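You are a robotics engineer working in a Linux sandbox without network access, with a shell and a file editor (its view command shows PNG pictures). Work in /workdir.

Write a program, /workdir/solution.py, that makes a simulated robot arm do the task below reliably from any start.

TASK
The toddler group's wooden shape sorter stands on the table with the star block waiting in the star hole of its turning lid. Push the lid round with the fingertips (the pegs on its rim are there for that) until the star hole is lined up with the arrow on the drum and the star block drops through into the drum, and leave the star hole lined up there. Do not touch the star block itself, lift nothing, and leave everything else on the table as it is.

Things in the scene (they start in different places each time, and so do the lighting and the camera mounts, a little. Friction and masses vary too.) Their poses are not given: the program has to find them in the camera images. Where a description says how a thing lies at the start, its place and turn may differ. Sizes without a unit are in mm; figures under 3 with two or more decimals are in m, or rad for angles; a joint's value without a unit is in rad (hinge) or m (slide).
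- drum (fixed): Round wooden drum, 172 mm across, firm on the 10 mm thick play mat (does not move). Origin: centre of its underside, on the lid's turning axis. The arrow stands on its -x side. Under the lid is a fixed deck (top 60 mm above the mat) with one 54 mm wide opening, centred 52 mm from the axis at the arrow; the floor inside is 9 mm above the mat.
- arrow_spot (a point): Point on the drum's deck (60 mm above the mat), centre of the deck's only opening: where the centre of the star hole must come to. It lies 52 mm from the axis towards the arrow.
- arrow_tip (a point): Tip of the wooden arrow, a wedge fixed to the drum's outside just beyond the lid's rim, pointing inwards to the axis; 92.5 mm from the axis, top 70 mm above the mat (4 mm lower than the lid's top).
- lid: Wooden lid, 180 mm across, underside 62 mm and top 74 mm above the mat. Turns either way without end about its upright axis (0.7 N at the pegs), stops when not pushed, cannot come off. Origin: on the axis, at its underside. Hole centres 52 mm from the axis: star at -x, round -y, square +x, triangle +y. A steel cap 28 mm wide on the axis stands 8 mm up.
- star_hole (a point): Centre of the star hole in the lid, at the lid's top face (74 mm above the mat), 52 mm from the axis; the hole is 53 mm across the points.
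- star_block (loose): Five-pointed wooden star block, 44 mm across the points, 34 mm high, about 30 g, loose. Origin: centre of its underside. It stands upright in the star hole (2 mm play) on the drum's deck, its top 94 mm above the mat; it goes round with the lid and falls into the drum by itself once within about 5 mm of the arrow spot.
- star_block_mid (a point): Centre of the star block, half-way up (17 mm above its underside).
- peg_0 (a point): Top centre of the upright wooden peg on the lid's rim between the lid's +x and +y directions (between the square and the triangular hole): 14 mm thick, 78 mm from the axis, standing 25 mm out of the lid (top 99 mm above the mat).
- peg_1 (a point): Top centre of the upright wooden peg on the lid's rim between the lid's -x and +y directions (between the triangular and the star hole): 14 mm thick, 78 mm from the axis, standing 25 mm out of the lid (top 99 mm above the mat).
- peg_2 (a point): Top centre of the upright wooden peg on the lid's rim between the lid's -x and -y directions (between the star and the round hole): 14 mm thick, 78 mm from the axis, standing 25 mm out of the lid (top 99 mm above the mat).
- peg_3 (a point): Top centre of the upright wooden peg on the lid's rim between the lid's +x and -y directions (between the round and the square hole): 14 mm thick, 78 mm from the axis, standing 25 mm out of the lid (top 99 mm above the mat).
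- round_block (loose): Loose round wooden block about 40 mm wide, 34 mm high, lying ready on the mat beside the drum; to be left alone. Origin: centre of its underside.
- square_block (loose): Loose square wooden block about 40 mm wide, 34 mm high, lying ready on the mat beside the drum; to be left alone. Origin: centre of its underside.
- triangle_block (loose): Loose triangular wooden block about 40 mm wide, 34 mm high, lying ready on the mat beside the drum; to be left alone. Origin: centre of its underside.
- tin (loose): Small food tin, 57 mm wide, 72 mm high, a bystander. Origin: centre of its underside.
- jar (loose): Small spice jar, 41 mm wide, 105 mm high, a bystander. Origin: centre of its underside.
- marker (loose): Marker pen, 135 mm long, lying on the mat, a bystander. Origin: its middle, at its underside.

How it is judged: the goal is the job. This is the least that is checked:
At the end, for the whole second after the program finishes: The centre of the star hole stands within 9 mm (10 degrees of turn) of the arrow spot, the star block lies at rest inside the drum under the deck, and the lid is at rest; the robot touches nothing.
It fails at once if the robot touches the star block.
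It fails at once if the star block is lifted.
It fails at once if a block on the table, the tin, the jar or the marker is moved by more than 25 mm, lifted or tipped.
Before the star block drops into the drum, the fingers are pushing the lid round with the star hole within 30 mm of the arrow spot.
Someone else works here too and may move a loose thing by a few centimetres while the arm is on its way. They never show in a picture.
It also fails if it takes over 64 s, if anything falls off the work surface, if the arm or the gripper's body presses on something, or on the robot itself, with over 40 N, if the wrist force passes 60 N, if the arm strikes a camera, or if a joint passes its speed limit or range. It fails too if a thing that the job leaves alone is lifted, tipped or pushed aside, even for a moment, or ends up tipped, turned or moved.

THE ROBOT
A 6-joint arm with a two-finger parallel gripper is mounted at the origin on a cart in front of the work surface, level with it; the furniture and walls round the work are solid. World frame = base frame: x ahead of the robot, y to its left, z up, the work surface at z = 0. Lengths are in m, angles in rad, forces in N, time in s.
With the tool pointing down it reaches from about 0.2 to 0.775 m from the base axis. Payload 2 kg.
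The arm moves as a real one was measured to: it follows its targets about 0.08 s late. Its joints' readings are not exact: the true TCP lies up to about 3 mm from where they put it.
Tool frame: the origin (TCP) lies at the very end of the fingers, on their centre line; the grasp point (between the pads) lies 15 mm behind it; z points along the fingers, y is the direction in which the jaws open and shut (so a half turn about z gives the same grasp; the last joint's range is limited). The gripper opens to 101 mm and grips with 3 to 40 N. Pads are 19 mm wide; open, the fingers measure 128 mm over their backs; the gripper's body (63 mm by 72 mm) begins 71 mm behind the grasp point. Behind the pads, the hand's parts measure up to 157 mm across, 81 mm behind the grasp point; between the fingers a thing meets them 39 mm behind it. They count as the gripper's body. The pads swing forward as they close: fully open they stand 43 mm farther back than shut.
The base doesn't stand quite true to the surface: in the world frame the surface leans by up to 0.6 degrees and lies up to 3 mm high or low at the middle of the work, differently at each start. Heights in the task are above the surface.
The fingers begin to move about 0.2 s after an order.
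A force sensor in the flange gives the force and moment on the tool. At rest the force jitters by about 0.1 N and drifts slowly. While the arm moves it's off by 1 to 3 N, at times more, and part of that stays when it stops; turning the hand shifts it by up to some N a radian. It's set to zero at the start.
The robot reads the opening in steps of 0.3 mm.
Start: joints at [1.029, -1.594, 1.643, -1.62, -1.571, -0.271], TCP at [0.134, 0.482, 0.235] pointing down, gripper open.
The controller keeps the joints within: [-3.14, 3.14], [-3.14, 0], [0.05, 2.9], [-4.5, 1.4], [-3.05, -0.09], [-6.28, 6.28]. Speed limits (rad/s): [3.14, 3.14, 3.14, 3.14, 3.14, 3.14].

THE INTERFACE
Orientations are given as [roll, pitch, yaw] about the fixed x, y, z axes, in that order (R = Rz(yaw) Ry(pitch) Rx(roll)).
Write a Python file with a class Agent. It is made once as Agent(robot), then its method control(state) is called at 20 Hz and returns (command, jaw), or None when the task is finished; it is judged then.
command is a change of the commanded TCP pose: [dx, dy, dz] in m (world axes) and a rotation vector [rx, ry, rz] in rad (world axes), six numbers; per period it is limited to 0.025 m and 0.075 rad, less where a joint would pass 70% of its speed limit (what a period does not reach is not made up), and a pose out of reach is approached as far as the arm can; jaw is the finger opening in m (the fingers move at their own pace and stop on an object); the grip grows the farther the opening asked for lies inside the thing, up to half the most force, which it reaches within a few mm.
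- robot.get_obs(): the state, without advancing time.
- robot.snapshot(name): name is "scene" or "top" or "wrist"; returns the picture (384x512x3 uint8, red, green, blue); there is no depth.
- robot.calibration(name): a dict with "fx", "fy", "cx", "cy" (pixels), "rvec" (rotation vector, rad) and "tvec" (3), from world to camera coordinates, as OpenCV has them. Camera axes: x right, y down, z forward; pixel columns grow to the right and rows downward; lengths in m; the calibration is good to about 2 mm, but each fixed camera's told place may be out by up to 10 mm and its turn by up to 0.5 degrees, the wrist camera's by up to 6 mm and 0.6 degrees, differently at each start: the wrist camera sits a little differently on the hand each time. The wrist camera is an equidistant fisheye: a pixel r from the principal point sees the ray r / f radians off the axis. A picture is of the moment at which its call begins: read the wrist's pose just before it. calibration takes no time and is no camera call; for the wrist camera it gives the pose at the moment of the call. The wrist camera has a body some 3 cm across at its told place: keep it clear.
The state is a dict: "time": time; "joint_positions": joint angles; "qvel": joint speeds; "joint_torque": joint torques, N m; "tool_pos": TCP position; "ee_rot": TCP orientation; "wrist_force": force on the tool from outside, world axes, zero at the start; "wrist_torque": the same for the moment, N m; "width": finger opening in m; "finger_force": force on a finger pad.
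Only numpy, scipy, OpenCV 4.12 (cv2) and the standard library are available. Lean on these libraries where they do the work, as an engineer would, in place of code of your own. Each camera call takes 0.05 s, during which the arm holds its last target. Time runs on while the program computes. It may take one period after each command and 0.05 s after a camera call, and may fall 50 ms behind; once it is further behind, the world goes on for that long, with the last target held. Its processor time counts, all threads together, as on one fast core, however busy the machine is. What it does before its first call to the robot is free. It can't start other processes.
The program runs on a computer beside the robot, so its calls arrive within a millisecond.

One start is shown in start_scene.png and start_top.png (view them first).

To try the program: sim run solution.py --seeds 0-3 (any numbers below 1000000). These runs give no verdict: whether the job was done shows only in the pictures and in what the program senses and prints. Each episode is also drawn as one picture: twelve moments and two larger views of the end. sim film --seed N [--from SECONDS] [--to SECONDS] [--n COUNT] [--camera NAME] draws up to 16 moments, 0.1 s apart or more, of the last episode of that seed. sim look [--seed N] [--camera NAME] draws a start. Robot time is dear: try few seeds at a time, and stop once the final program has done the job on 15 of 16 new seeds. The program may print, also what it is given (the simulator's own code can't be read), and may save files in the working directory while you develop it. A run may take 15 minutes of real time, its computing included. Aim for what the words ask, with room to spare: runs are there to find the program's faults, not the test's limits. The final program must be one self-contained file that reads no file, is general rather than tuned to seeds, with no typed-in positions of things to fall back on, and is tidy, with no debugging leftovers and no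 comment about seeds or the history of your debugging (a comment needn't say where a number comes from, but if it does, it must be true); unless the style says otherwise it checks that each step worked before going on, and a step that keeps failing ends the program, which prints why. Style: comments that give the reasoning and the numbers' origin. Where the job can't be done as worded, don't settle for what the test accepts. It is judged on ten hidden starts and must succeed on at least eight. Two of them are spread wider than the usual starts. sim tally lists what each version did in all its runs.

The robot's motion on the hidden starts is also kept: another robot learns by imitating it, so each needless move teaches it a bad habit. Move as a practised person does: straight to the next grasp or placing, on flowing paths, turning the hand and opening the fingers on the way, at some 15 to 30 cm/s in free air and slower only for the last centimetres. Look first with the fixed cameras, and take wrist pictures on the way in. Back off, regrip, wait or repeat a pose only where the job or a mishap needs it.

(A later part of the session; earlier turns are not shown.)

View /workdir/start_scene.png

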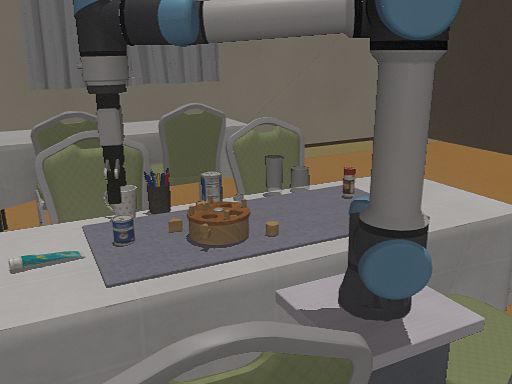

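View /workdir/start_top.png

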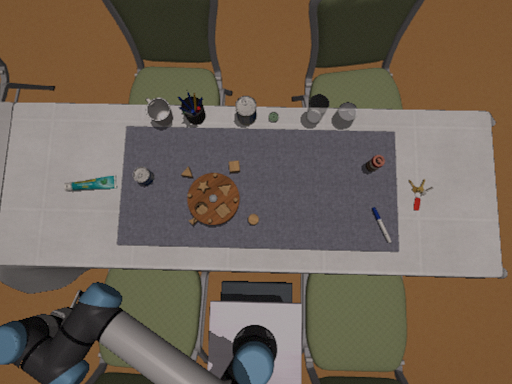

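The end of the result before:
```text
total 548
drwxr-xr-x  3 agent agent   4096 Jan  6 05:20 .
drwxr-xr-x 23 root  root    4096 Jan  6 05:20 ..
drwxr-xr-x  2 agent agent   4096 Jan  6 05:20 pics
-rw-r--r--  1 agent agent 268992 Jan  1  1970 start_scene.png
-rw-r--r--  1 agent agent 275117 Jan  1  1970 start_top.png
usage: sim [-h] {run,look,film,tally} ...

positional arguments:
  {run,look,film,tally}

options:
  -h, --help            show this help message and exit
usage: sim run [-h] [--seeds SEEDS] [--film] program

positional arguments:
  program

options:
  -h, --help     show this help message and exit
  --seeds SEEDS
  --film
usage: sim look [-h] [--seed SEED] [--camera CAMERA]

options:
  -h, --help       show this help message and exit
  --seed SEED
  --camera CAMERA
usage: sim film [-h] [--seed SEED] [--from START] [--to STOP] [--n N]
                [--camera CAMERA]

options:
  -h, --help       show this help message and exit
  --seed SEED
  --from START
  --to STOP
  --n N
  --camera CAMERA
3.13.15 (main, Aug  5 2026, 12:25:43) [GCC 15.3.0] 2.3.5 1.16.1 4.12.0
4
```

```bash
cd /workdir; mkdir -p d; cat > probe.py <<'E'
import numpy as np, cv2, pickle, time
class Agent:
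    def __init__(s, robot):
        s.r=robot
    def control(s, st):
        o={'st':st}
        for n in ('top','scene','wrist'):
            o[n]=(s.r.calibration(n), s.r.snapshot(n))
            print(n,o[n][0])
        print(st)
        pickle.dump(o,open('d/start_%d.pkl'%int(time.time()*1000),'wb'))
        return None
E
sim run probe.py --seeds 0-7; ls d pics
```

```text
seed 0: ran (1.45 s)
  peaks (forces smoothed over 0.04 s; joint_speed as a share of its limit): {'wrist_N': 0.03, 'joint_speed': 0.0}
  printed:
    top {'fx': 392.43322700687537, 'fy': 392.43322700687537, 'cx': 253.94190632412025, 'cy': 184.18809553330377, 'rvec': array([ 2.12459479, -2.12581372,  0.18881595]), 'tvec': array([0.02228364, 0.58056125, 1.31008963])}
    scene {'fx': 479.66959610231015, 'fy': 479.66959610231015, 'cx': 257.2200072510843, 'cy': 190.4551085778945, 'rvec': array([ 1.08095633, -1.82190183,  1.30877414]), 'tvec': array([0.23378862, 0.22323862, 1.01679966])}
    wrist {'fx': 344.255006833762, 'fy': 344.255006833762, 'cx': 252.01887577694848, 'cy': 192.8666592178951, 'rvec': array([-2.67488623,  0.36615569,  0.08197043]), 'tvec': array([-0.02200917,  0.36511213,  0.62752196])}
    {'time': 0.0, 'joint_positions': array([ 1.0287  , -1.5939  ,  1.6434  , -1.6203  , -1.5708  , -0.271308]), 'qvel': array([ 0.00082103, -0.00033784, -0.00150785, -0.00061666, -0.00104046,
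           -0.00014626]), 'joint_torque': array([ 4.04700673e-02, -2.17358267e+01, -2.24872028e+01, -2.43271983e+00,
           -1.14847083e-02,  1.71976418e-02]), 'tool_pos': array([0.13373913, 0.48177504, 0.23499387]), 'ee_rot': array([ 3.14158813e+00, -2.55445470e-06,  1.30000800e+00]), 'wrist_force': array([0., 0., 0.]), 'wrist_torque': array([-8.06386705e-05, -1.13461186e-03,  6.86338511e-04]), 'finger_force': 0.0, 'width': 0.10082}
seed 1: ran (1.45 s)
  peaks (forces smoothed over 0.04 s; joint_speed as a share of its limit): {'wrist_N': 0.02, 'joint_speed': 0.0}
  printed:
    top {'fx': 392.43322700687537, 'fy': 392.43322700687537, 'cx': 253.94190632412025, 'cy': 184.18809553330377, 'rvec': array([ 2.12549635, -2.16582699,  0.16302369]), 'tvec': array([0.02056565, 0.54238112, 1.31874714])}
    scene {'fx': 479.66959610231015, 'fy': 479.66959610231015, 'cx': 257.2200072510843, 'cy': 190.4551085778945, 'rvec': array([ 1.12969863, -1.79938335,  1.31557332]), 'tvec': array([0.27246063, 0.23484767, 1.00443819])}
    wrist {'fx': 344.255006833762, 'fy': 344.255006833762, 'cx': 252.01887577694848, 'cy': 192.8666592178951, 'rvec': array([-2.67488639,  0.36615556,  0.08197031]), 'tvec': array([-0.0220153 ,  0.36511476,  0.62750945])}
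    {'time': 0.0, 'joint_positions': array([ 1.0287  , -1.5939  ,  1.6434  , -1.6203  , -1.5708  , -0.271296]), 'qvel': array([-0.0003597 ,  0.000519  , -0.00099918, -0.00015929,  0.00198875,
            0.00123997]), 'joint_torque': array([ -0.1842284 , -21.3972937 , -22.491744  ,  -2.44291063,
             0.02937372,   0.04004818]), 'tool_pos': array([0.13373913, 0.48177504, 0.23499387]), 'ee_rot': array([ 3.14158813e+00, -2.55450898e-06,  1.29999600e+00]), 'wrist_force': array([0., 0., 0.]), 'wrist_torque': array([0.0131508 , 0.00876669, 0.00495536]), 'finger_force': 0.0, 'width': 0.10082}
seed 2: ran (1.45 s)
  peaks (forces smoothed over 0.04 s; joint_speed as a share of its limit): {'wrist_N': 0.04, 'joint_speed': 0.0}
  printed:
    top {'fx': 392.43322700687537, 'fy': 392.43322700687537, 'cx': 253.94190632412025, 'cy': 184.18809553330377, 'rvec': array([ 2.08801874, -2.15393888,  0.17710826]), 'tvec': array([0.02864749, 0.56513121, 1.33523829])}
    scene {'fx': 479.66959610231015, 'fy': 479.66959610231015, 'cx': 257.2200072510843, 'cy': 190.4551085778945, 'rvec': array([ 1.1192903 , -1.80598537,  1.31584989]), 'tvec': array([0.23714553, 0.22542343, 1.02155207])}
    wrist {'fx': 344.255006833762, 'fy': 344.255006833762, 'cx': 252.01887577694848, 'cy': 192.8666592178951, 'rvec': array([-2.67488611,  0.36615598,  0.08197061]), 'tvec': array([-0.02202177,  0.36513615,  0.62749962])}
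    {'time': 0.0, 'joint_positions': array([ 1.0287  , -1.5939  ,  1.6434  , -1.6203  , -1.5708  , -0.271296]), 'qvel': array([-0.00046023, -0.00065148,  0.00065692,  0.00038967,  0.00085555,
           -0.0011642 ]), 'joint_torque': array([ 9.55776594e-02, -2.19210085e+01, -2.24828498e+01, -2.42997764e+00,
           -6.10813195e-03, -3.09736016e-02]), 'tool_pos': array([0.13373913, 0.48177504, 0.23499387]), 'ee_rot': array([ 3.14158813e+00, -2.55450898e-06,  1.29999600e+00]), 'wrist_force': array([0., 0., 0.]), 'wrist_torque': array([-0.00020188,  0.00191052,  0.00144071]), 'finger_force': 0.0, 'width': 0.10082}
seed 3: ran (1.45 s)
  peaks (forces smoothed over 0.04 s; joint_speed as a share of its limit): {'wrist_N': 0.02, 'joint_speed': 0.0}
  printed:
    top {'fx': 392.43322700687537, 'fy': 392.43322700687537, 'cx': 253.94190632412025, 'cy': 184.18809553330377, 'rvec': array([ 2.11511849, -2.14201012,  0.18052349]), 'tvec': array([0.0138593 , 0.55874698, 1.32885532])}
    scene {'fx': 479.66959610231015, 'fy': 479.66959610231015, 'cx': 257.2200072510843, 'cy': 190.4551085778945, 'rvec': array([ 1.14369514, -1.77217525,  1.34158931]), 'tvec': array([0.25519496, 0.24381852, 1.01216076])}
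    wrist {'fx': 344.255006833762, 'fy': 344.255006833762, 'cx': 252.01887577694848, 'cy': 192.8666592178951, 'rvec': array([-2.67488619,  0.36615579,  0.08197064]), 'tvec': array([-0.0220128 ,  0.36511854,  0.62751553])}
    {'time': 0.0, 'joint_positions': array([ 1.0287  , -1.5939  ,  1.6434  , -1.6203  , -1.5708  , -0.271296]), 'qvel': array([-0.00061001,  0.00069023, -0.00021004,  0.00128583, -0.00071282,
           -0.00083592]), 'joint_torque': array([ 2.68683668e-01, -2.20145961e+01, -2.24900039e+01, -2.38041334e+00,
            2.97148056e-02, -6.14568712e-03]), 'tool_pos': array([0.13373913, 0.48177504, 0.23499387]), 'ee_rot': array([ 3.14158813e+00, -2.55450898e-06,  1.29999600e+00]), 'wrist_force': array([0., 0., 0.]), 'wrist_torque': array([-0.01035289,  0.00162155,  0.00789227]), 'finger_force': 0.0, 'width': 0.10082}
seed 4: ran (1.45 s)
  peaks (forces smoothed over 0.04 s; joint_speed as a share of its limit): {'wrist_N': 0.03, 'joint_speed': 0.0}
  printed:
    top {'fx': 392.43322700687537, 'fy': 392.43322700687537, 'cx': 253.94190632412025, 'cy': 184.18809553330377, 'rvec': array([ 2.09498858, -2.16899956,  0.19748172]), 'tvec': array([0.02144925, 0.578721  , 1.30034364])}
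    scene {'fx': 479.66959610231015, 'fy': 479.66959610231015, 'cx': 257.2200072510843, 'cy': 190.4551085778945, 'rvec': array([ 1.14229102, -1.81697385,  1.32295729]), 'tvec': array([0.2574189 , 0.24455539, 1.02844312])}
    wrist {'fx': 344.255006833762, 'fy': 344.255006833762, 'cx': 252.01887577694848, 'cy': 192.8666592178951, 'rvec': array([-2.67488622,  0.36615575,  0.08197054]), 'tvec': array([-0.0220156 ,  0.36510896,  0.62750727])}
    {'time': 0.0, 'joint_positions': array([ 1.0287  , -1.5939  ,  1.6434  , -1.6203  , -1.5708  , -0.271296]), 'qvel': array([ 2.90749818e-06,  5.35569939e-04,  1.48237764e-05, -1.60780959e-03,
            1.07417155e-04, -6.91793192e-05]), 'joint_torque': array([ -0.14024238, -21.47793049, -22.52434283,  -2.4326148 ,
            -0.04806388,  -0.02357448]), 'tool_pos': array([0.13373913, 0.48177504, 0.23499387]), 'ee_rot': array([ 3.14158813e+00, -2.55450898e-06,  1.29999600e+00]), 'wrist_force': array([0., 0., 0.]), 'wrist_torque': array([ 0.00183652, -0.00343491,  0.01607368]), 'finger_force': 0.0, 'width': 0.10082}
seed 5: ran (1.45 s)
  peaks (forces smoothed over 0.04 s; joint_speed as a share of its limit): {'wrist_N': 0.01, 'joint_speed': 0.0}
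  printed:
    top {'fx': 392.43322700687537, 'fy': 392.43322700687537, 'cx': 253.94190632412025, 'cy': 184.18809553330377, 'rvec': array([ 2.09513379, -2.14403351,  0.19451594]), 'tvec': array([0.01894291, 0.56774345, 1.32482975])}
    scene {'fx': 479.66959610231015, 'fy': 479.66959610231015, 'cx': 257.2200072510843, 'cy': 190.4551085778945, 'rvec': array([ 1.10230708, -1.78169732,  1.32453763]), 'tvec': array([0.27738669, 0.24770662, 1.01056177])}
    wrist {'fx': 344.255006833762, 'fy': 344.255006833762, 'cx': 252.01887577694848, 'cy': 192.8666592178951, 'rvec': array([-2.67488635,  0.36615575,  0.08197048]), 'tvec': array([-0.02201795,  0.36513496,  0.62750787])}
    {'time': 0.0, 'joint_positions': array([ 1.0287  , -1.5939  ,  1.6434  , -1.6203  , -1.5708  , -0.271308]), 'qvel': array([ 0.0003003 ,  0.00147138, -0.00090806, -0.00088881,  0.00050423,
            0.00017258]), 'joint_torque': array([ 4.47872040e-02, -2.20508507e+01, -2.25342172e+01, -2.39222411e+00,
           -6.02570263e-02,  2.00098529e-02]), 'tool_pos': array([0.13373913, 0.48177504, 0.23499387]), 'ee_rot': array([ 3.14158813e+00, -2.55445470e-06,  1.30000800e+00]), 'wrist_force': array([0., 0., 0.]), 'wrist_torque': array([-0.01546917, -0.00544068, -0.00131974]), 'finger_force': 0.0, 'width': 0.10082}
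seed 6: ran (1.45 s)
  peaks (forces smoothed over 0.04 s; joint_speed as a share of its limit): {'wrist_N': 0.02, 'joint_speed': 0.0}
  printed:
    top {'fx': 392.43322700687537, 'fy': 392.43322700687537, 'cx': 253.94190632412025, 'cy': 184.18809553330377, 'rvec': array([ 2.15957254, -2.10599809,  0.17569791]), 'tvec': array([-0.01452896,  0.55585809,  1.34286223])}
    scene {'fx': 479.66959610231015, 'fy': 479.66959610231015, 'cx': 257.2200072510843, 'cy': 190.4551085778945, 'rvec': array([ 1.10104054, -1.81089879,  1.31255104]), 'tvec': array([0.27826059, 0.25767118, 1.01883961])}
    wrist {'fx': 344.255006833762, 'fy': 344.255006833762, 'cx': 252.01887577694848, 'cy': 192.8666592178951, 'rvec': array([-2.67488624,  0.36615578,  0.08197036]), 'tvec': array([-0.0220143 ,  0.36511436,  0.62751143])}
    {'time': 0.0, 'joint_positions': array([ 1.0287  , -1.5939  ,  1.6434  , -1.6203  , -1.5708  , -0.271296]), 'qvel': array([-6.74861360e-04,  1.38340329e-03,  2.51712092e-05, -5.21004425e-04,
           -2.13935953e-04,  3.41045036e-04]), 'joint_torque': array([-1.77436778e-01, -2.15800257e+01, -2.25095376e+01, -2.38820626e+00,
            2.64668821e-02,  1.92681072e-02]), 'tool_pos': array([0.13373913, 0.48177504, 0.23499387]), 'ee_rot': array([ 3.14158813e+00, -2.55450898e-06,  1.29999600e+00]), 'wrist_force': array([0., 0., 0.]), 'wrist_torque': array([ 0.00191333, -0.01035221,  0.00713823]), 'finger_force': 0.0, 'width': 0.10082}
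seed 7: ran (1.45 s)
  peaks (forces smoothed over 0.04 s; joint_speed as a share of its limit): {'wrist_N': 0.04, 'joint_speed': 0.0}
  printed:
    top {'fx': 392.43322700687537, 'fy': 392.43322700687537, 'cx': 253.94190632412025, 'cy': 184.18809553330377, 'rvec': array([ 2.12580154, -2.15248237,  0.20442259]), 'tvec': array([-0.00713503,  0.5566179 ,  1.30464266])}
    scene {'fx': 479.66959610231015, 'fy': 479.66959610231015, 'cx': 257.2200072510843, 'cy': 190.4551085778945, 'rvec': array([ 1.08778399, -1.78500589,  1.32957319]), 'tvec': array([0.24223311, 0.23840307, 1.02301478])}
    wrist {'fx': 344.255006833762, 'fy': 344.255006833762, 'cx': 252.01887577694848, 'cy': 192.8666592178951, 'rvec': array([-2.67488612,  0.36615561,  0.08197068]), 'tvec': array([-0.02201964,  0.36510704,  0.627498  ])}
    {'time': 0.0, 'joint_positions': array([ 1.0287  , -1.5939  ,  1.6434  , -1.6203  , -1.5708  , -0.271308]), 'qvel': array([-8.07198873e-04,  1.20360361e-04,  1.83994649e-06,  2.67151146e-04,
            1.33372259e-03, -8.99252676e-04]), 'joint_torque': array([  0.16847619, -22.01518194, -22.51316515,  -2.32733176,
            -0.03596079,  -0.05975057]), 'tool_pos': array([0.13373913, 0.48177504, 0.23499387]), 'ee_rot': array([ 3.14158813e+00, -2.55445470e-06,  1.30000800e+00]), 'wrist_force': array([0., 0., 0.]), 'wrist_torque': array([ 0.0121993 , -0.00425216, -0.01126366]), 'finger_force': 0.0, 'width': 0.10082}
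8 run
d:
start_1799212892959.pkl
start_1799212892989.pkl
start_1799212893005.pkl
start_1799212893169.pkl
start_1799212898391.pkl
start_1799212898520.pkl
start_1799212898644.pkl
start_1799212898663.pkl

pics:
```

```bash
cd /workdir; cat > v.py <<'E'
import pickle,glob,cv2,numpy as np
from scipy.spatial.transform import Rotation as Ro
fs=sorted(glob.glob('d/start_*'))
O=[pickle.load(open(f,'rb')) for f in fs]
tops=[o['top'][1][100:290,100:420] for o in O]
im=np.vstack([np.hstack(tops[i:i+2]) for i in range(0,8,2)])
cv2.imwrite('a.png',cv2.resize(im,None,fx=2.2,fy=2.2,interpolation=cv2.INTER_CUBIC)[:,:,::-1])
cv2.imwrite('b.png',np.vstack([np.hstack([o['wrist'][1] for o in O[:2]]),np.hstack([o['scene'][1] for o in O[:2]])])[:,:,::-1])
o=O[0]
for n in ('top','scene','wrist'):
    c=o[n][0];R=Ro.from_rotvec(c['rvec']).as_matrix();C=-R.T@c['tvec'];print(n,C,R[2])
Rt=Ro.from_euler('xyz',o['st']['ee_rot']).as_matrix()
print(Rt.T@(C-o['st']['tool_pos']));print((Rt.T@R.T).round(3))
E
python3 v.py
```

View /workdir/a.png

View /workdir/b.png

```text
top [0.32082593 0.00217789 1.40545819] [ 0.17281129  0.00335497 -0.98494924]
scene [-0.70496044  0.62199933  0.51496499] [ 0.86670039 -0.4113297  -0.28220262]
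wrist [0.18202007 0.57163622 0.40947843] [-0.11504076 -0.41443859 -0.90277698]
[ 0.09950211  0.02248413 -0.1744842 ]
[[-0.001 -0.903 -0.43 ]
 [ 1.    -0.001  0.   ]
 [-0.001 -0.43   0.903]]
```

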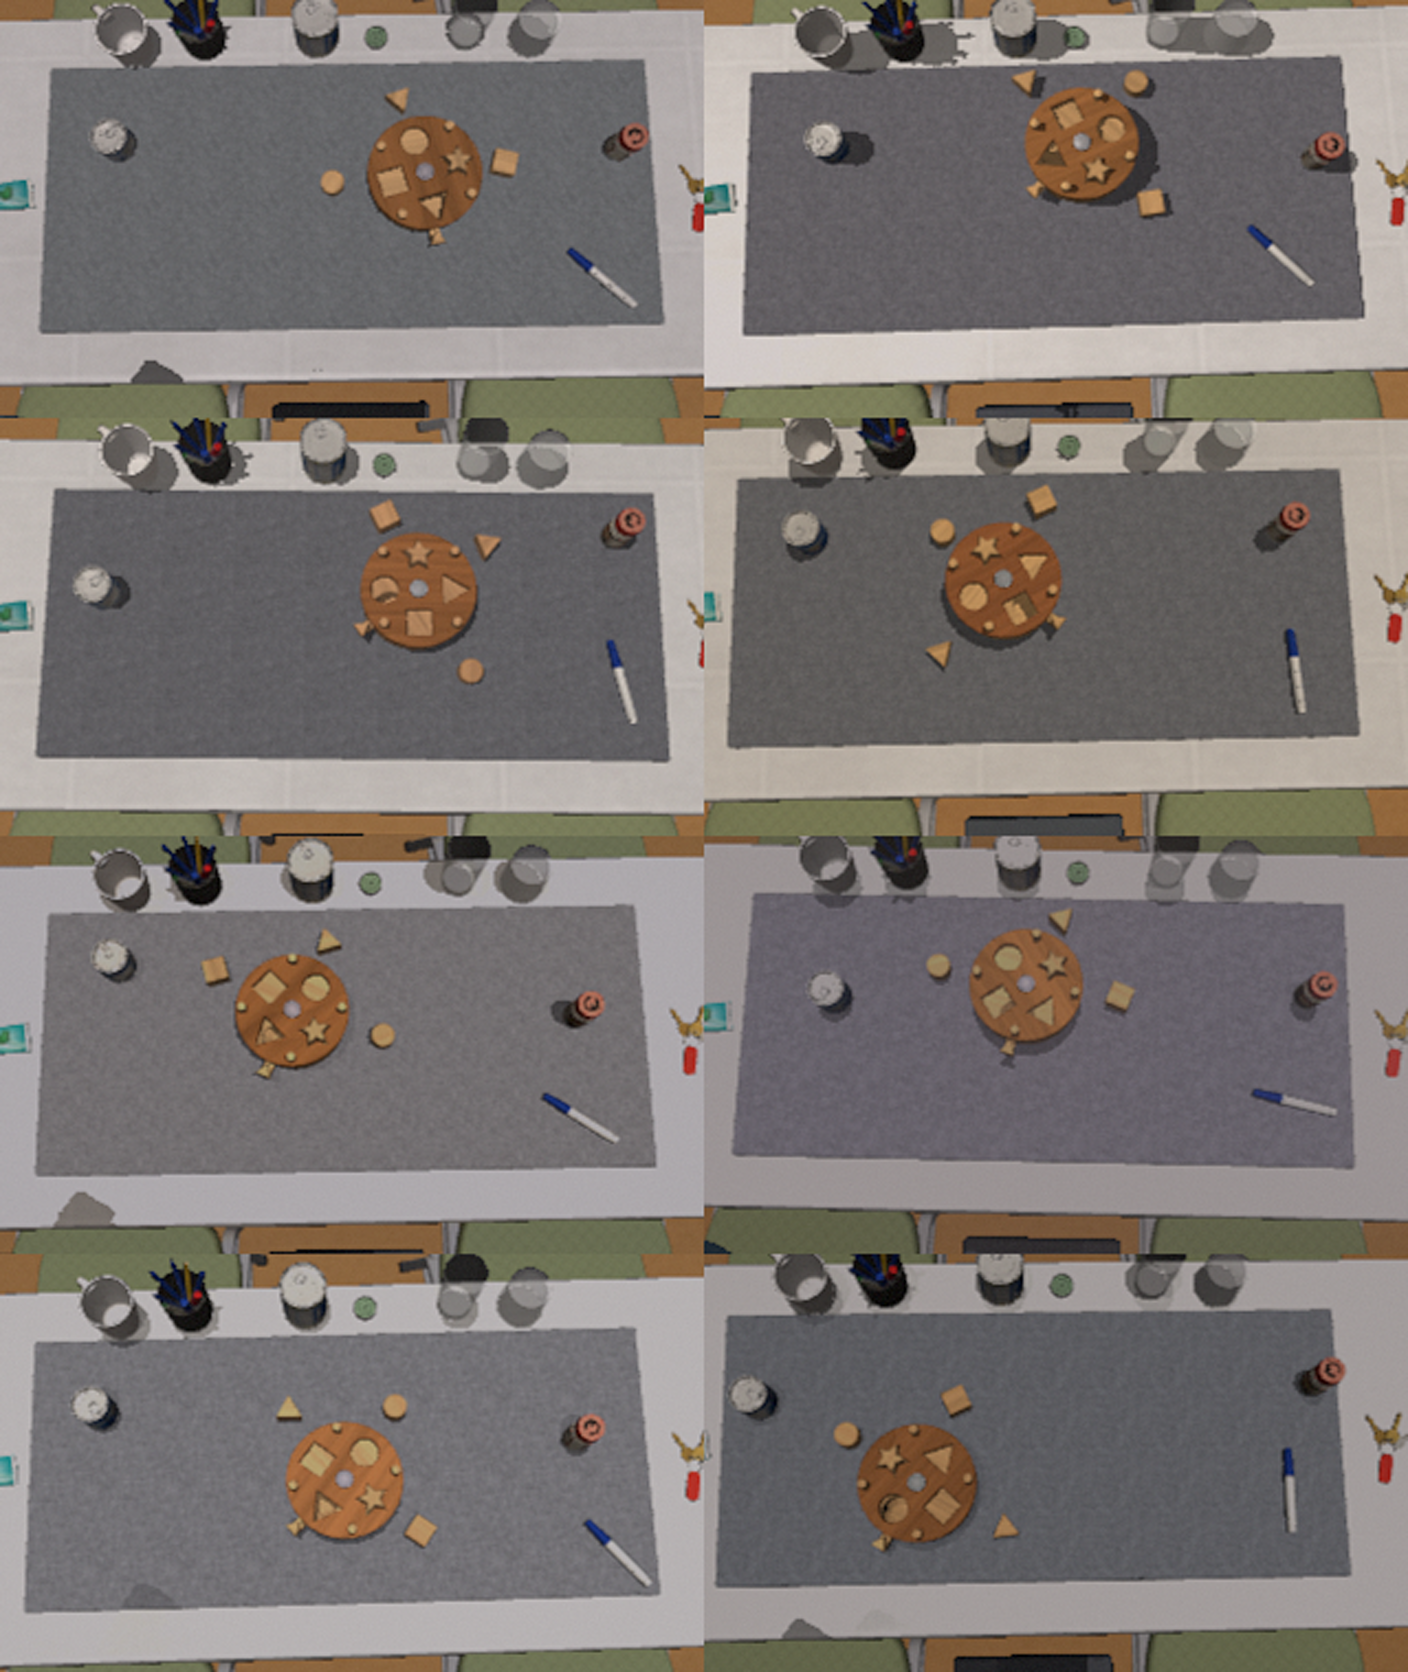

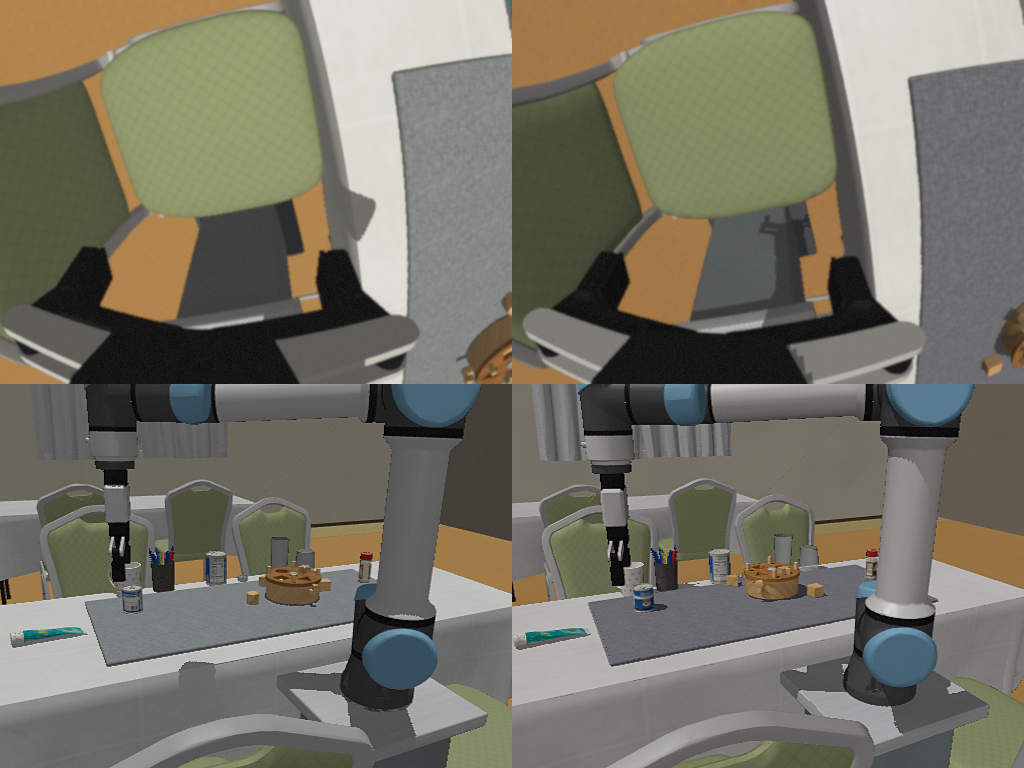

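```bash
cd /workdir; cat > v2.py <<'E'
import pickle,glob,cv2,numpy as np
from scipy.spatial.transform import Rotation as Ro
fs=sorted(glob.glob('d/start_*'))
O=[pickle.load(open(f,'rb')) for f in fs]
def rect(o,c,half,res,z):
    k,im=o['top'];g=np.arange(-half,half,res)
    X,Y=np.meshgrid(-g,-g,indexing='ij')
    P=np.stack([X+c[0],Y+c[1],0*X+z],-1)@Ro.from_rotvec(k['rvec']).as_matrix().T+k['tvec']
    return cv2.remap(im,(P[...,0]/P[...,2]*k['fx']+k['cx']).astype('f4'),(P[...,1]/P[...,2]*k['fy']+k['cy']).astype('f4'),cv2.INTER_CUBIC)
rows=[]
for o in O:
    r=rect(o,(.55,0),.35,.002,.084).astype(float)
    m=((r[...,0]-r[...,2])/(r.sum(2)+1)>.15).astype('u1')
    k=cv2.getStructuringElement(cv2.MORPH_ELLIPSE,(91,91)).astype('f4')
    s=cv2.filter2D(m.astype('f4'),-1,k);s[290:]=0;s[:70]=0;i,j=np.unravel_index(s.argmax(),s.shape)
    c=(.55+.35-i*.002,.35-j*.002);print(np.round(c,3))
    r=rect(o,c,.13,.00075,.084);f=r.astype(float)+1
    a=np.clip((f[...,1]/f[...,0]-.4)*255/.6,0,255).astype('u1')
    rows.append(np.hstack([r,cv2.cvtColor(a,cv2.COLOR_GRAY2RGB)]))
cv2.imwrite('a.png',np.vstack([np.hstack(rows[i:i+2]) for i in range(0,8,2)])[:,:,::-1])
cv2.imwrite('b.png',np.vstack([np.hstack([o['wrist'][1][200:] for o in O[i:i+2]]) for i in range(0,8,2)])[:,:,::-1])
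E
python3 v2.py
```

View /workdir/a.png

View /workdir/b.png

```text
[ 0.572 -0.126]
[ 0.628 -0.052]
[ 0.598 -0.1  ]
[0.574 0.072]
[0.582 0.08 ]
[0.608 0.028]
[ 0.512 -0.004]
[0.488 0.178]
```

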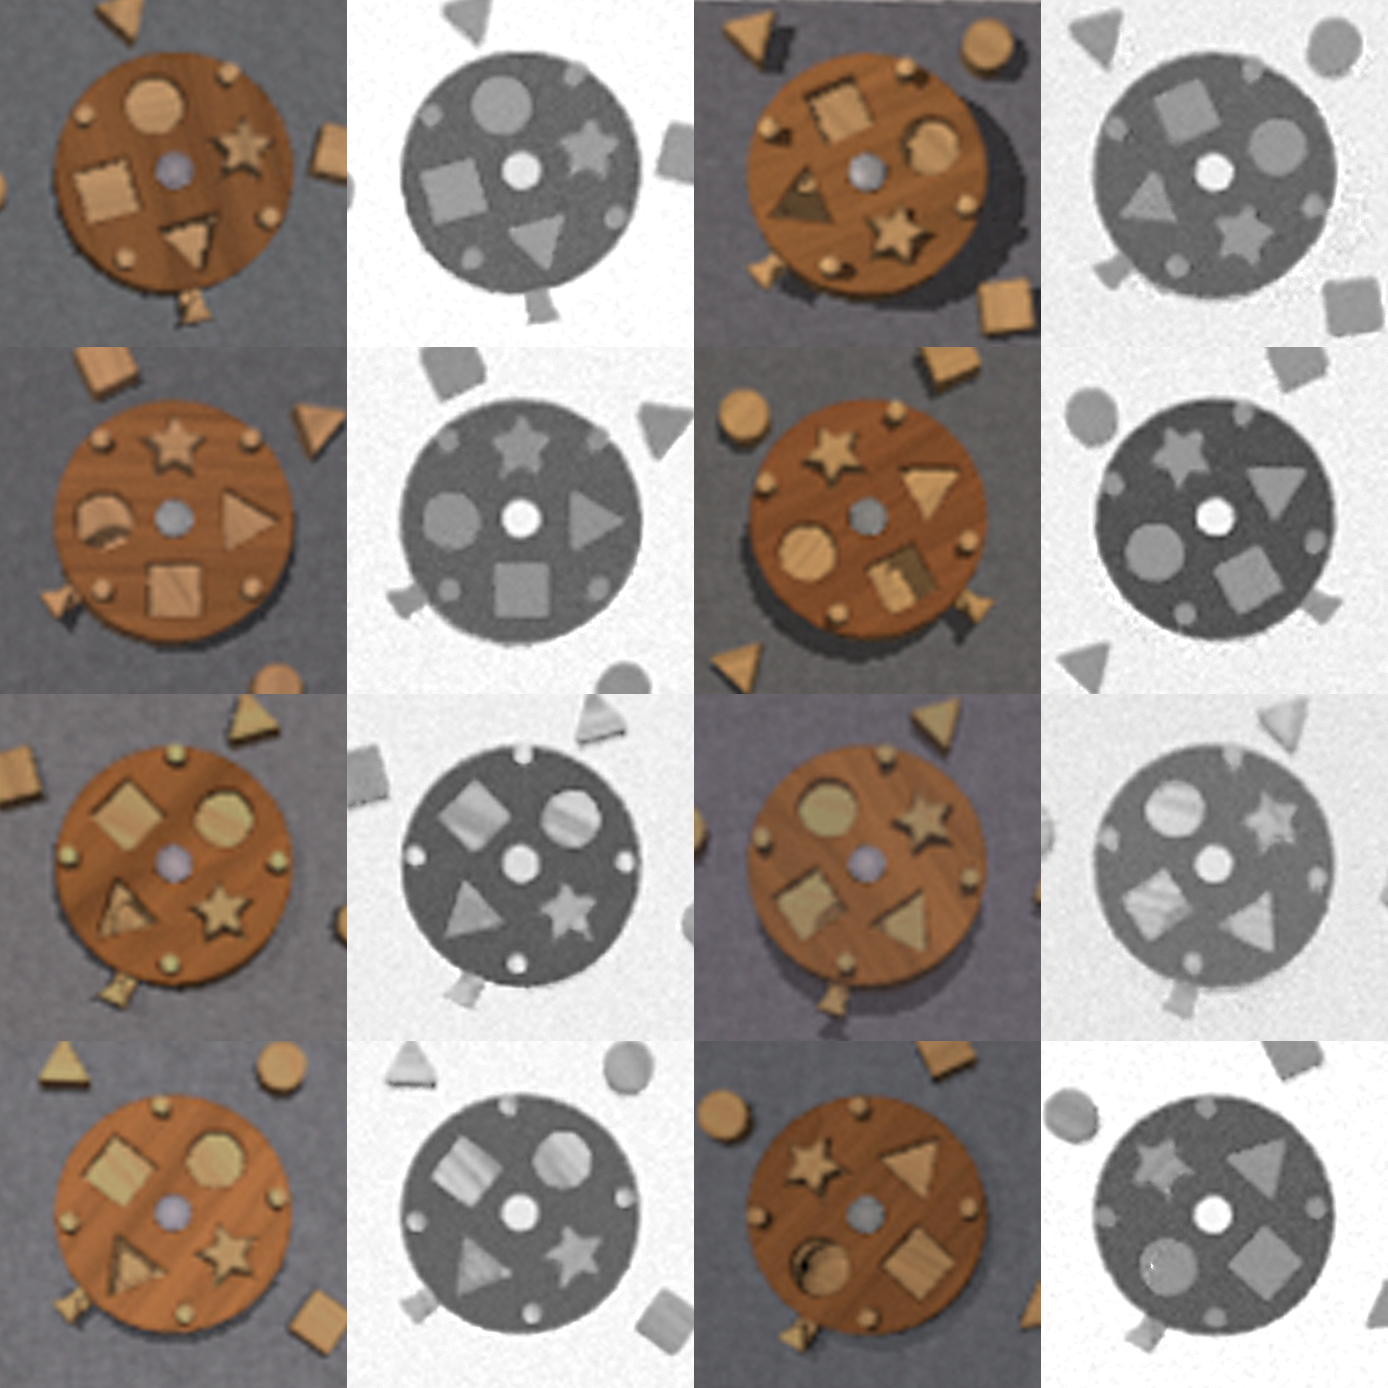

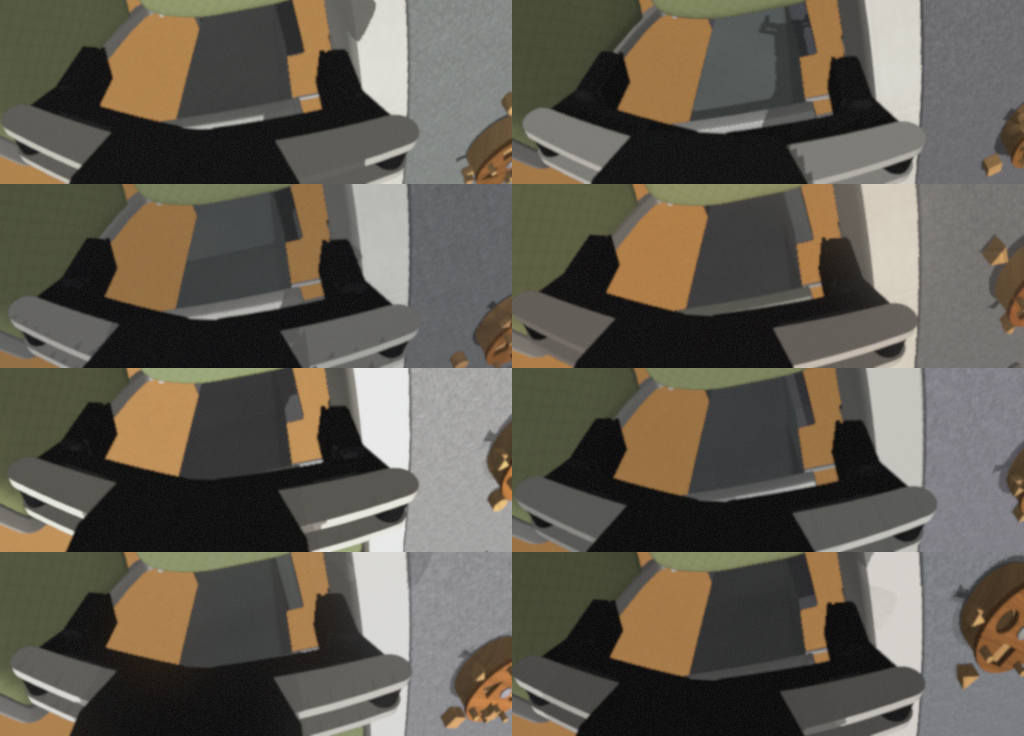

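```bash
cd /workdir; cat > probe2.py <<'E'
import numpy as np, cv2, pickle, time
from scipy.spatial.transform import Rotation as Ro
def rect(k,im,c,half,res,z):
    g=np.arange(-half,half,res)
    X,Y=np.meshgrid(-g,-g,indexing='ij')
    P=np.stack([X+c[0],Y+c[1],0*X+z],-1)@Ro.from_rotvec(k['rvec']).as_matrix().T+k['tvec']
    return cv2.remap(im,(P[...,0]/P[...,2]*k['fx']+k['cx']).astype('f4'),(P[...,1]/P[...,2]*k['fy']+k['cy']).astype('f4'),cv2.INTER_LINEAR)
class Agent:
    def __init__(s, robot):
        s.r=robot; s.g=s.run(); s.log=[]
    def control(s, st):
        s.st=st
        return next(s.g,None)
    def shot(s,n='wrist'):
        s.log.append((n,s.r.get_obs(),s.r.calibration(n),s.r.snapshot(n)))
    def go(s,p,yaw,T):
        p0,y0=s.p.copy(),s.yaw;n=int(T*20)
        for i in range(1,n+1):
            u=i/n;u=u*u*(3-2*u);q=p0+(np.array(p)-p0)*u;y=y0+(yaw-y0)*u
            yield [*(q-s.p),0,0,y-s.yaw],0.0
            s.p,s.yaw=q,y
        for i in range(5): yield [0]*6,0.0
        s.shot()
    def run(s):
        s.shot('top');s.shot()
        r=rect(*s.log[0][2:],(.55,0),.35,.002,.084).astype(float)
        m=((r[...,0]-r[...,2])/(r.sum(2)+1)>.15).astype('u1')
        k=cv2.getStructuringElement(cv2.MORPH_ELLIPSE,(91,91)).astype('f4')
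        q=cv2.filter2D(m.astype('f4'),-1,k);q[290:]=0;q[:70]=0;i,j=np.unravel_index(q.argmax(),q.shape)
        c=np.array([.55+.35-i*.002,.35-j*.002])
        s.p=s.st['tool_pos'].copy();s.yaw=s.st['ee_rot'][2]
        def at(a,z): return [*(c+.078*np.array([np.cos(a),np.sin(a)])),z]
        yield from s.go(at(np.pi,.22),0,3)
        yield from s.go(at(np.pi,.135),0,1)
        yield from s.go(at(np.pi*1.25,.135),np.pi/4,1.2)
        yield from s.go(at(np.pi*1.5,.135),np.pi/2,1.2)
        s.shot('scene')
        yield from s.go(at(np.pi*1.5,.135),0,2)
        s.shot('scene')
        yield from s.go(at(np.pi*.5,.135),0,1.5)
        pickle.dump(s.log,open('d/hov_%d.pkl'%int(c[0]*1e6+c[1]*1000),'wb'))
E
sim run probe2.py --seeds 0-2; cat > v3.py <<'E'
import pickle,glob,cv2,numpy as np
L=[pickle.load(open(f,'rb')) for f in sorted(glob.glob('d/hov_*'))]
w=[x[3] for x in L[0][2:]]+[L[1][3][3]]
cv2.imwrite('a.png',np.vstack([np.hstack(w[i:i+3]) for i in range(0,9,3)])[:,:,::-1])
r=L[1][4][3];f=r.astype(float)+1
a=np.clip((f[...,1]/f[...,0]-.4)*255/.6,0,255).astype('u1')
cv2.imwrite('b.png',cv2.resize(np.hstack([r,cv2.cvtColor(a,cv2.COLOR_GRAY2RGB)]),None,fx=1.9,fy=1.9)[:,:,::-1])
E
python3 v3.py
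```

View /workdir/a.png

View /workdir/b.png

```text
seed 0: ran (13.2 s)
  peaks (forces smoothed over 0.04 s; joint_speed as a share of its limit): {'wrist_N': 0.54, 'joint_speed': 0.37}
seed 1: ran (13.2 s)
  peaks (forces smoothed over 0.04 s; joint_speed as a share of its limit): {'wrist_N': 0.48, 'joint_speed': 0.37}
seed 2: ran (13.2 s)
  peaks (forces smoothed over 0.04 s; joint_speed as a share of its limit): {'wrist_N': 0.53, 'joint_speed': 0.37}
seed 0 drawn, picture: /workdir/pics/film_11_0.png
seed 1 drawn, picture: /workdir/pics/film_11_1.png
seed 2 drawn, picture: /workdir/pics/film_11_2.png
3 run
```

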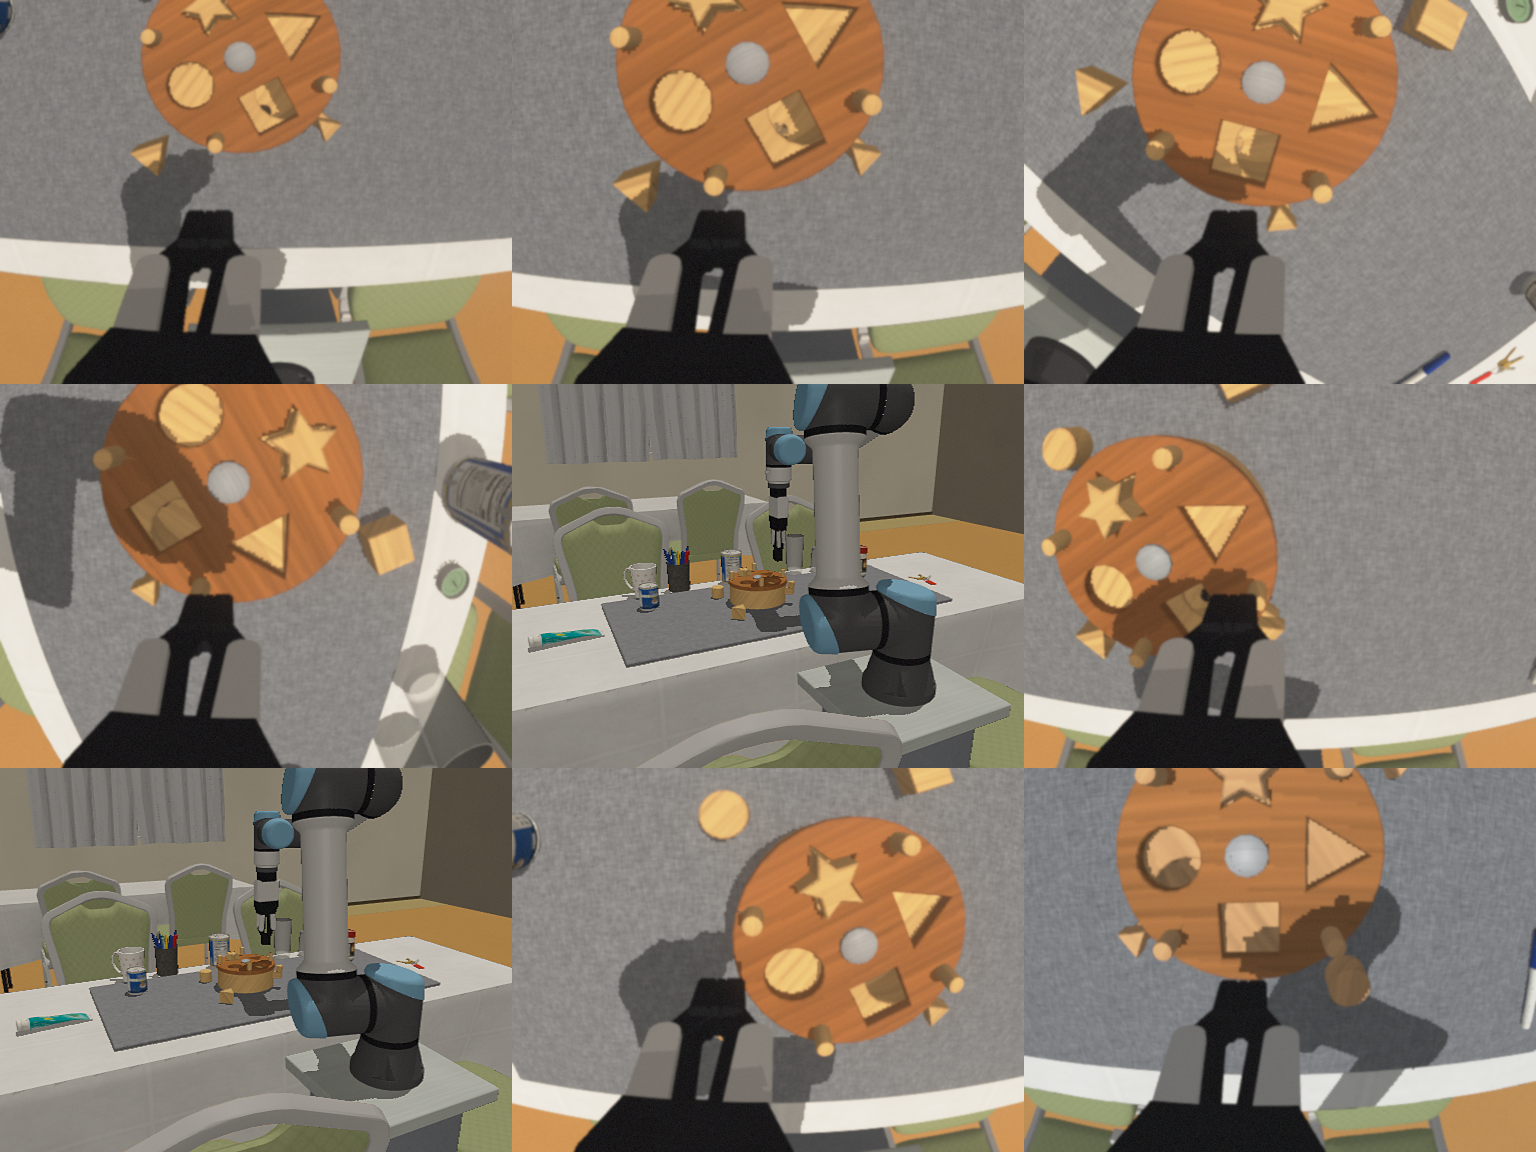

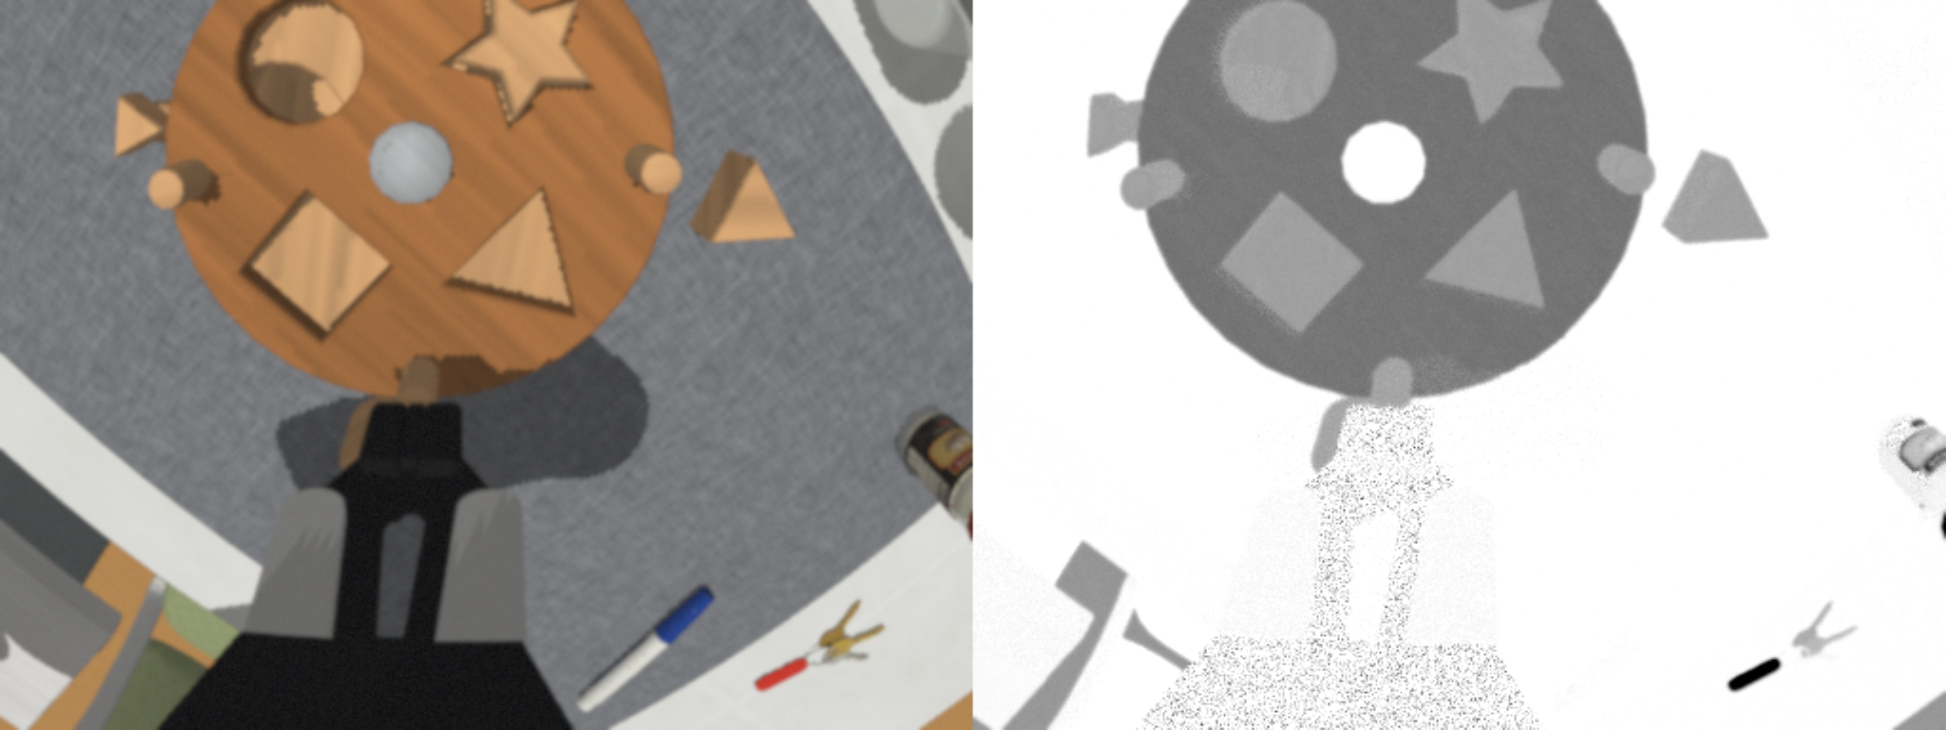

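```bash
cd /workdir; cat > v4.py <<'E'
import pickle,glob,cv2,numpy as np
from scipy.spatial.transform import Rotation as Ro
L=[pickle.load(open(f,'rb')) for f in sorted(glob.glob('d/hov_*'))]
def proj(k,P):
    P=P@Ro.from_rotvec(k['rvec']).as_matrix().T+k['tvec']
    r=np.hypot(P[...,0],P[...,1]);s=np.arctan2(r,P[...,2])/r
    return P[...,0]*s*k['fx']+k['cx'],P[...,1]*s*k['fy']+k['cy']
def crop(im,u,v,h=45,f=5): return cv2.resize(cv2.getRectSubPix(im,(2*h,2*h),(u,v)),None,fx=f*45/h,fy=f*45/h,interpolation=cv2.INTER_CUBIC)
l=L[0]
a=[crop(l[3][3],350,157),crop(l[4][3],258,218),crop(l[5][3],146,207),crop(l[9][3],422,245)]
b=[crop(L[1][3][3],112,172),crop(L[1][4][3],75,65),crop(l[6][3],245,200,30),crop(l[2][3],210,235)]
c=[crop(L[2][i][3],*uv,90) for i,uv in ((3,(250,180)),(5,(100,150)),(7,(100,250)),(9,(260,260)))]
cv2.imwrite('a.png',np.vstack([np.hstack(a),np.hstack(b),np.hstack(c)])[:,:,::-1])
for l in L:
  n,st,k,im=l[3]
  R=Ro.from_euler('xyz',st['ee_rot']).as_matrix()
  print(st['tool_pos'],st['width'],proj(k,np.array([[.0095,-.0135,0],[.0095,.0135,0]])@R.T+st['tool_pos']))
  d=im.max(2)<32
  for v in (205,208,210,212,214,216,220,225,230,235):
    u=np.nonzero(d[v,150:280])[0]+150
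    if len(u):print(v,u.min(),u.max(),end=' | ')
  print()
E
python3 v4.py
```

View /workdir/a.png

```text
[0.49599356 0.07200199 0.13498937] -0.0 (array([189.60588681, 236.27719175]), array([203.7041315 , 203.75555206]))
212 189 210 | 214 187 225 | 216 187 220 | 220 185 224 | 225 183 228 | 230 182 230 | 235 180 231 | 
[ 0.51999571 -0.09999843  0.13498577] -0.0 (array([189.62348949, 236.29181691]), array([203.69408878, 203.74592194]))
214 199 237 | 216 197 240 | 220 196 240 | 225 195 240 | 230 193 241 | 235 192 241 | 
[ 0.54999572 -0.05200003  0.13498555] -0.0 (array([189.59736663, 236.27018178]), array([203.7369931 , 203.78933718]))
214 199 237 | 216 198 240 | 220 197 240 | 225 195 240 | 230 193 240 | 235 192 240 |
```

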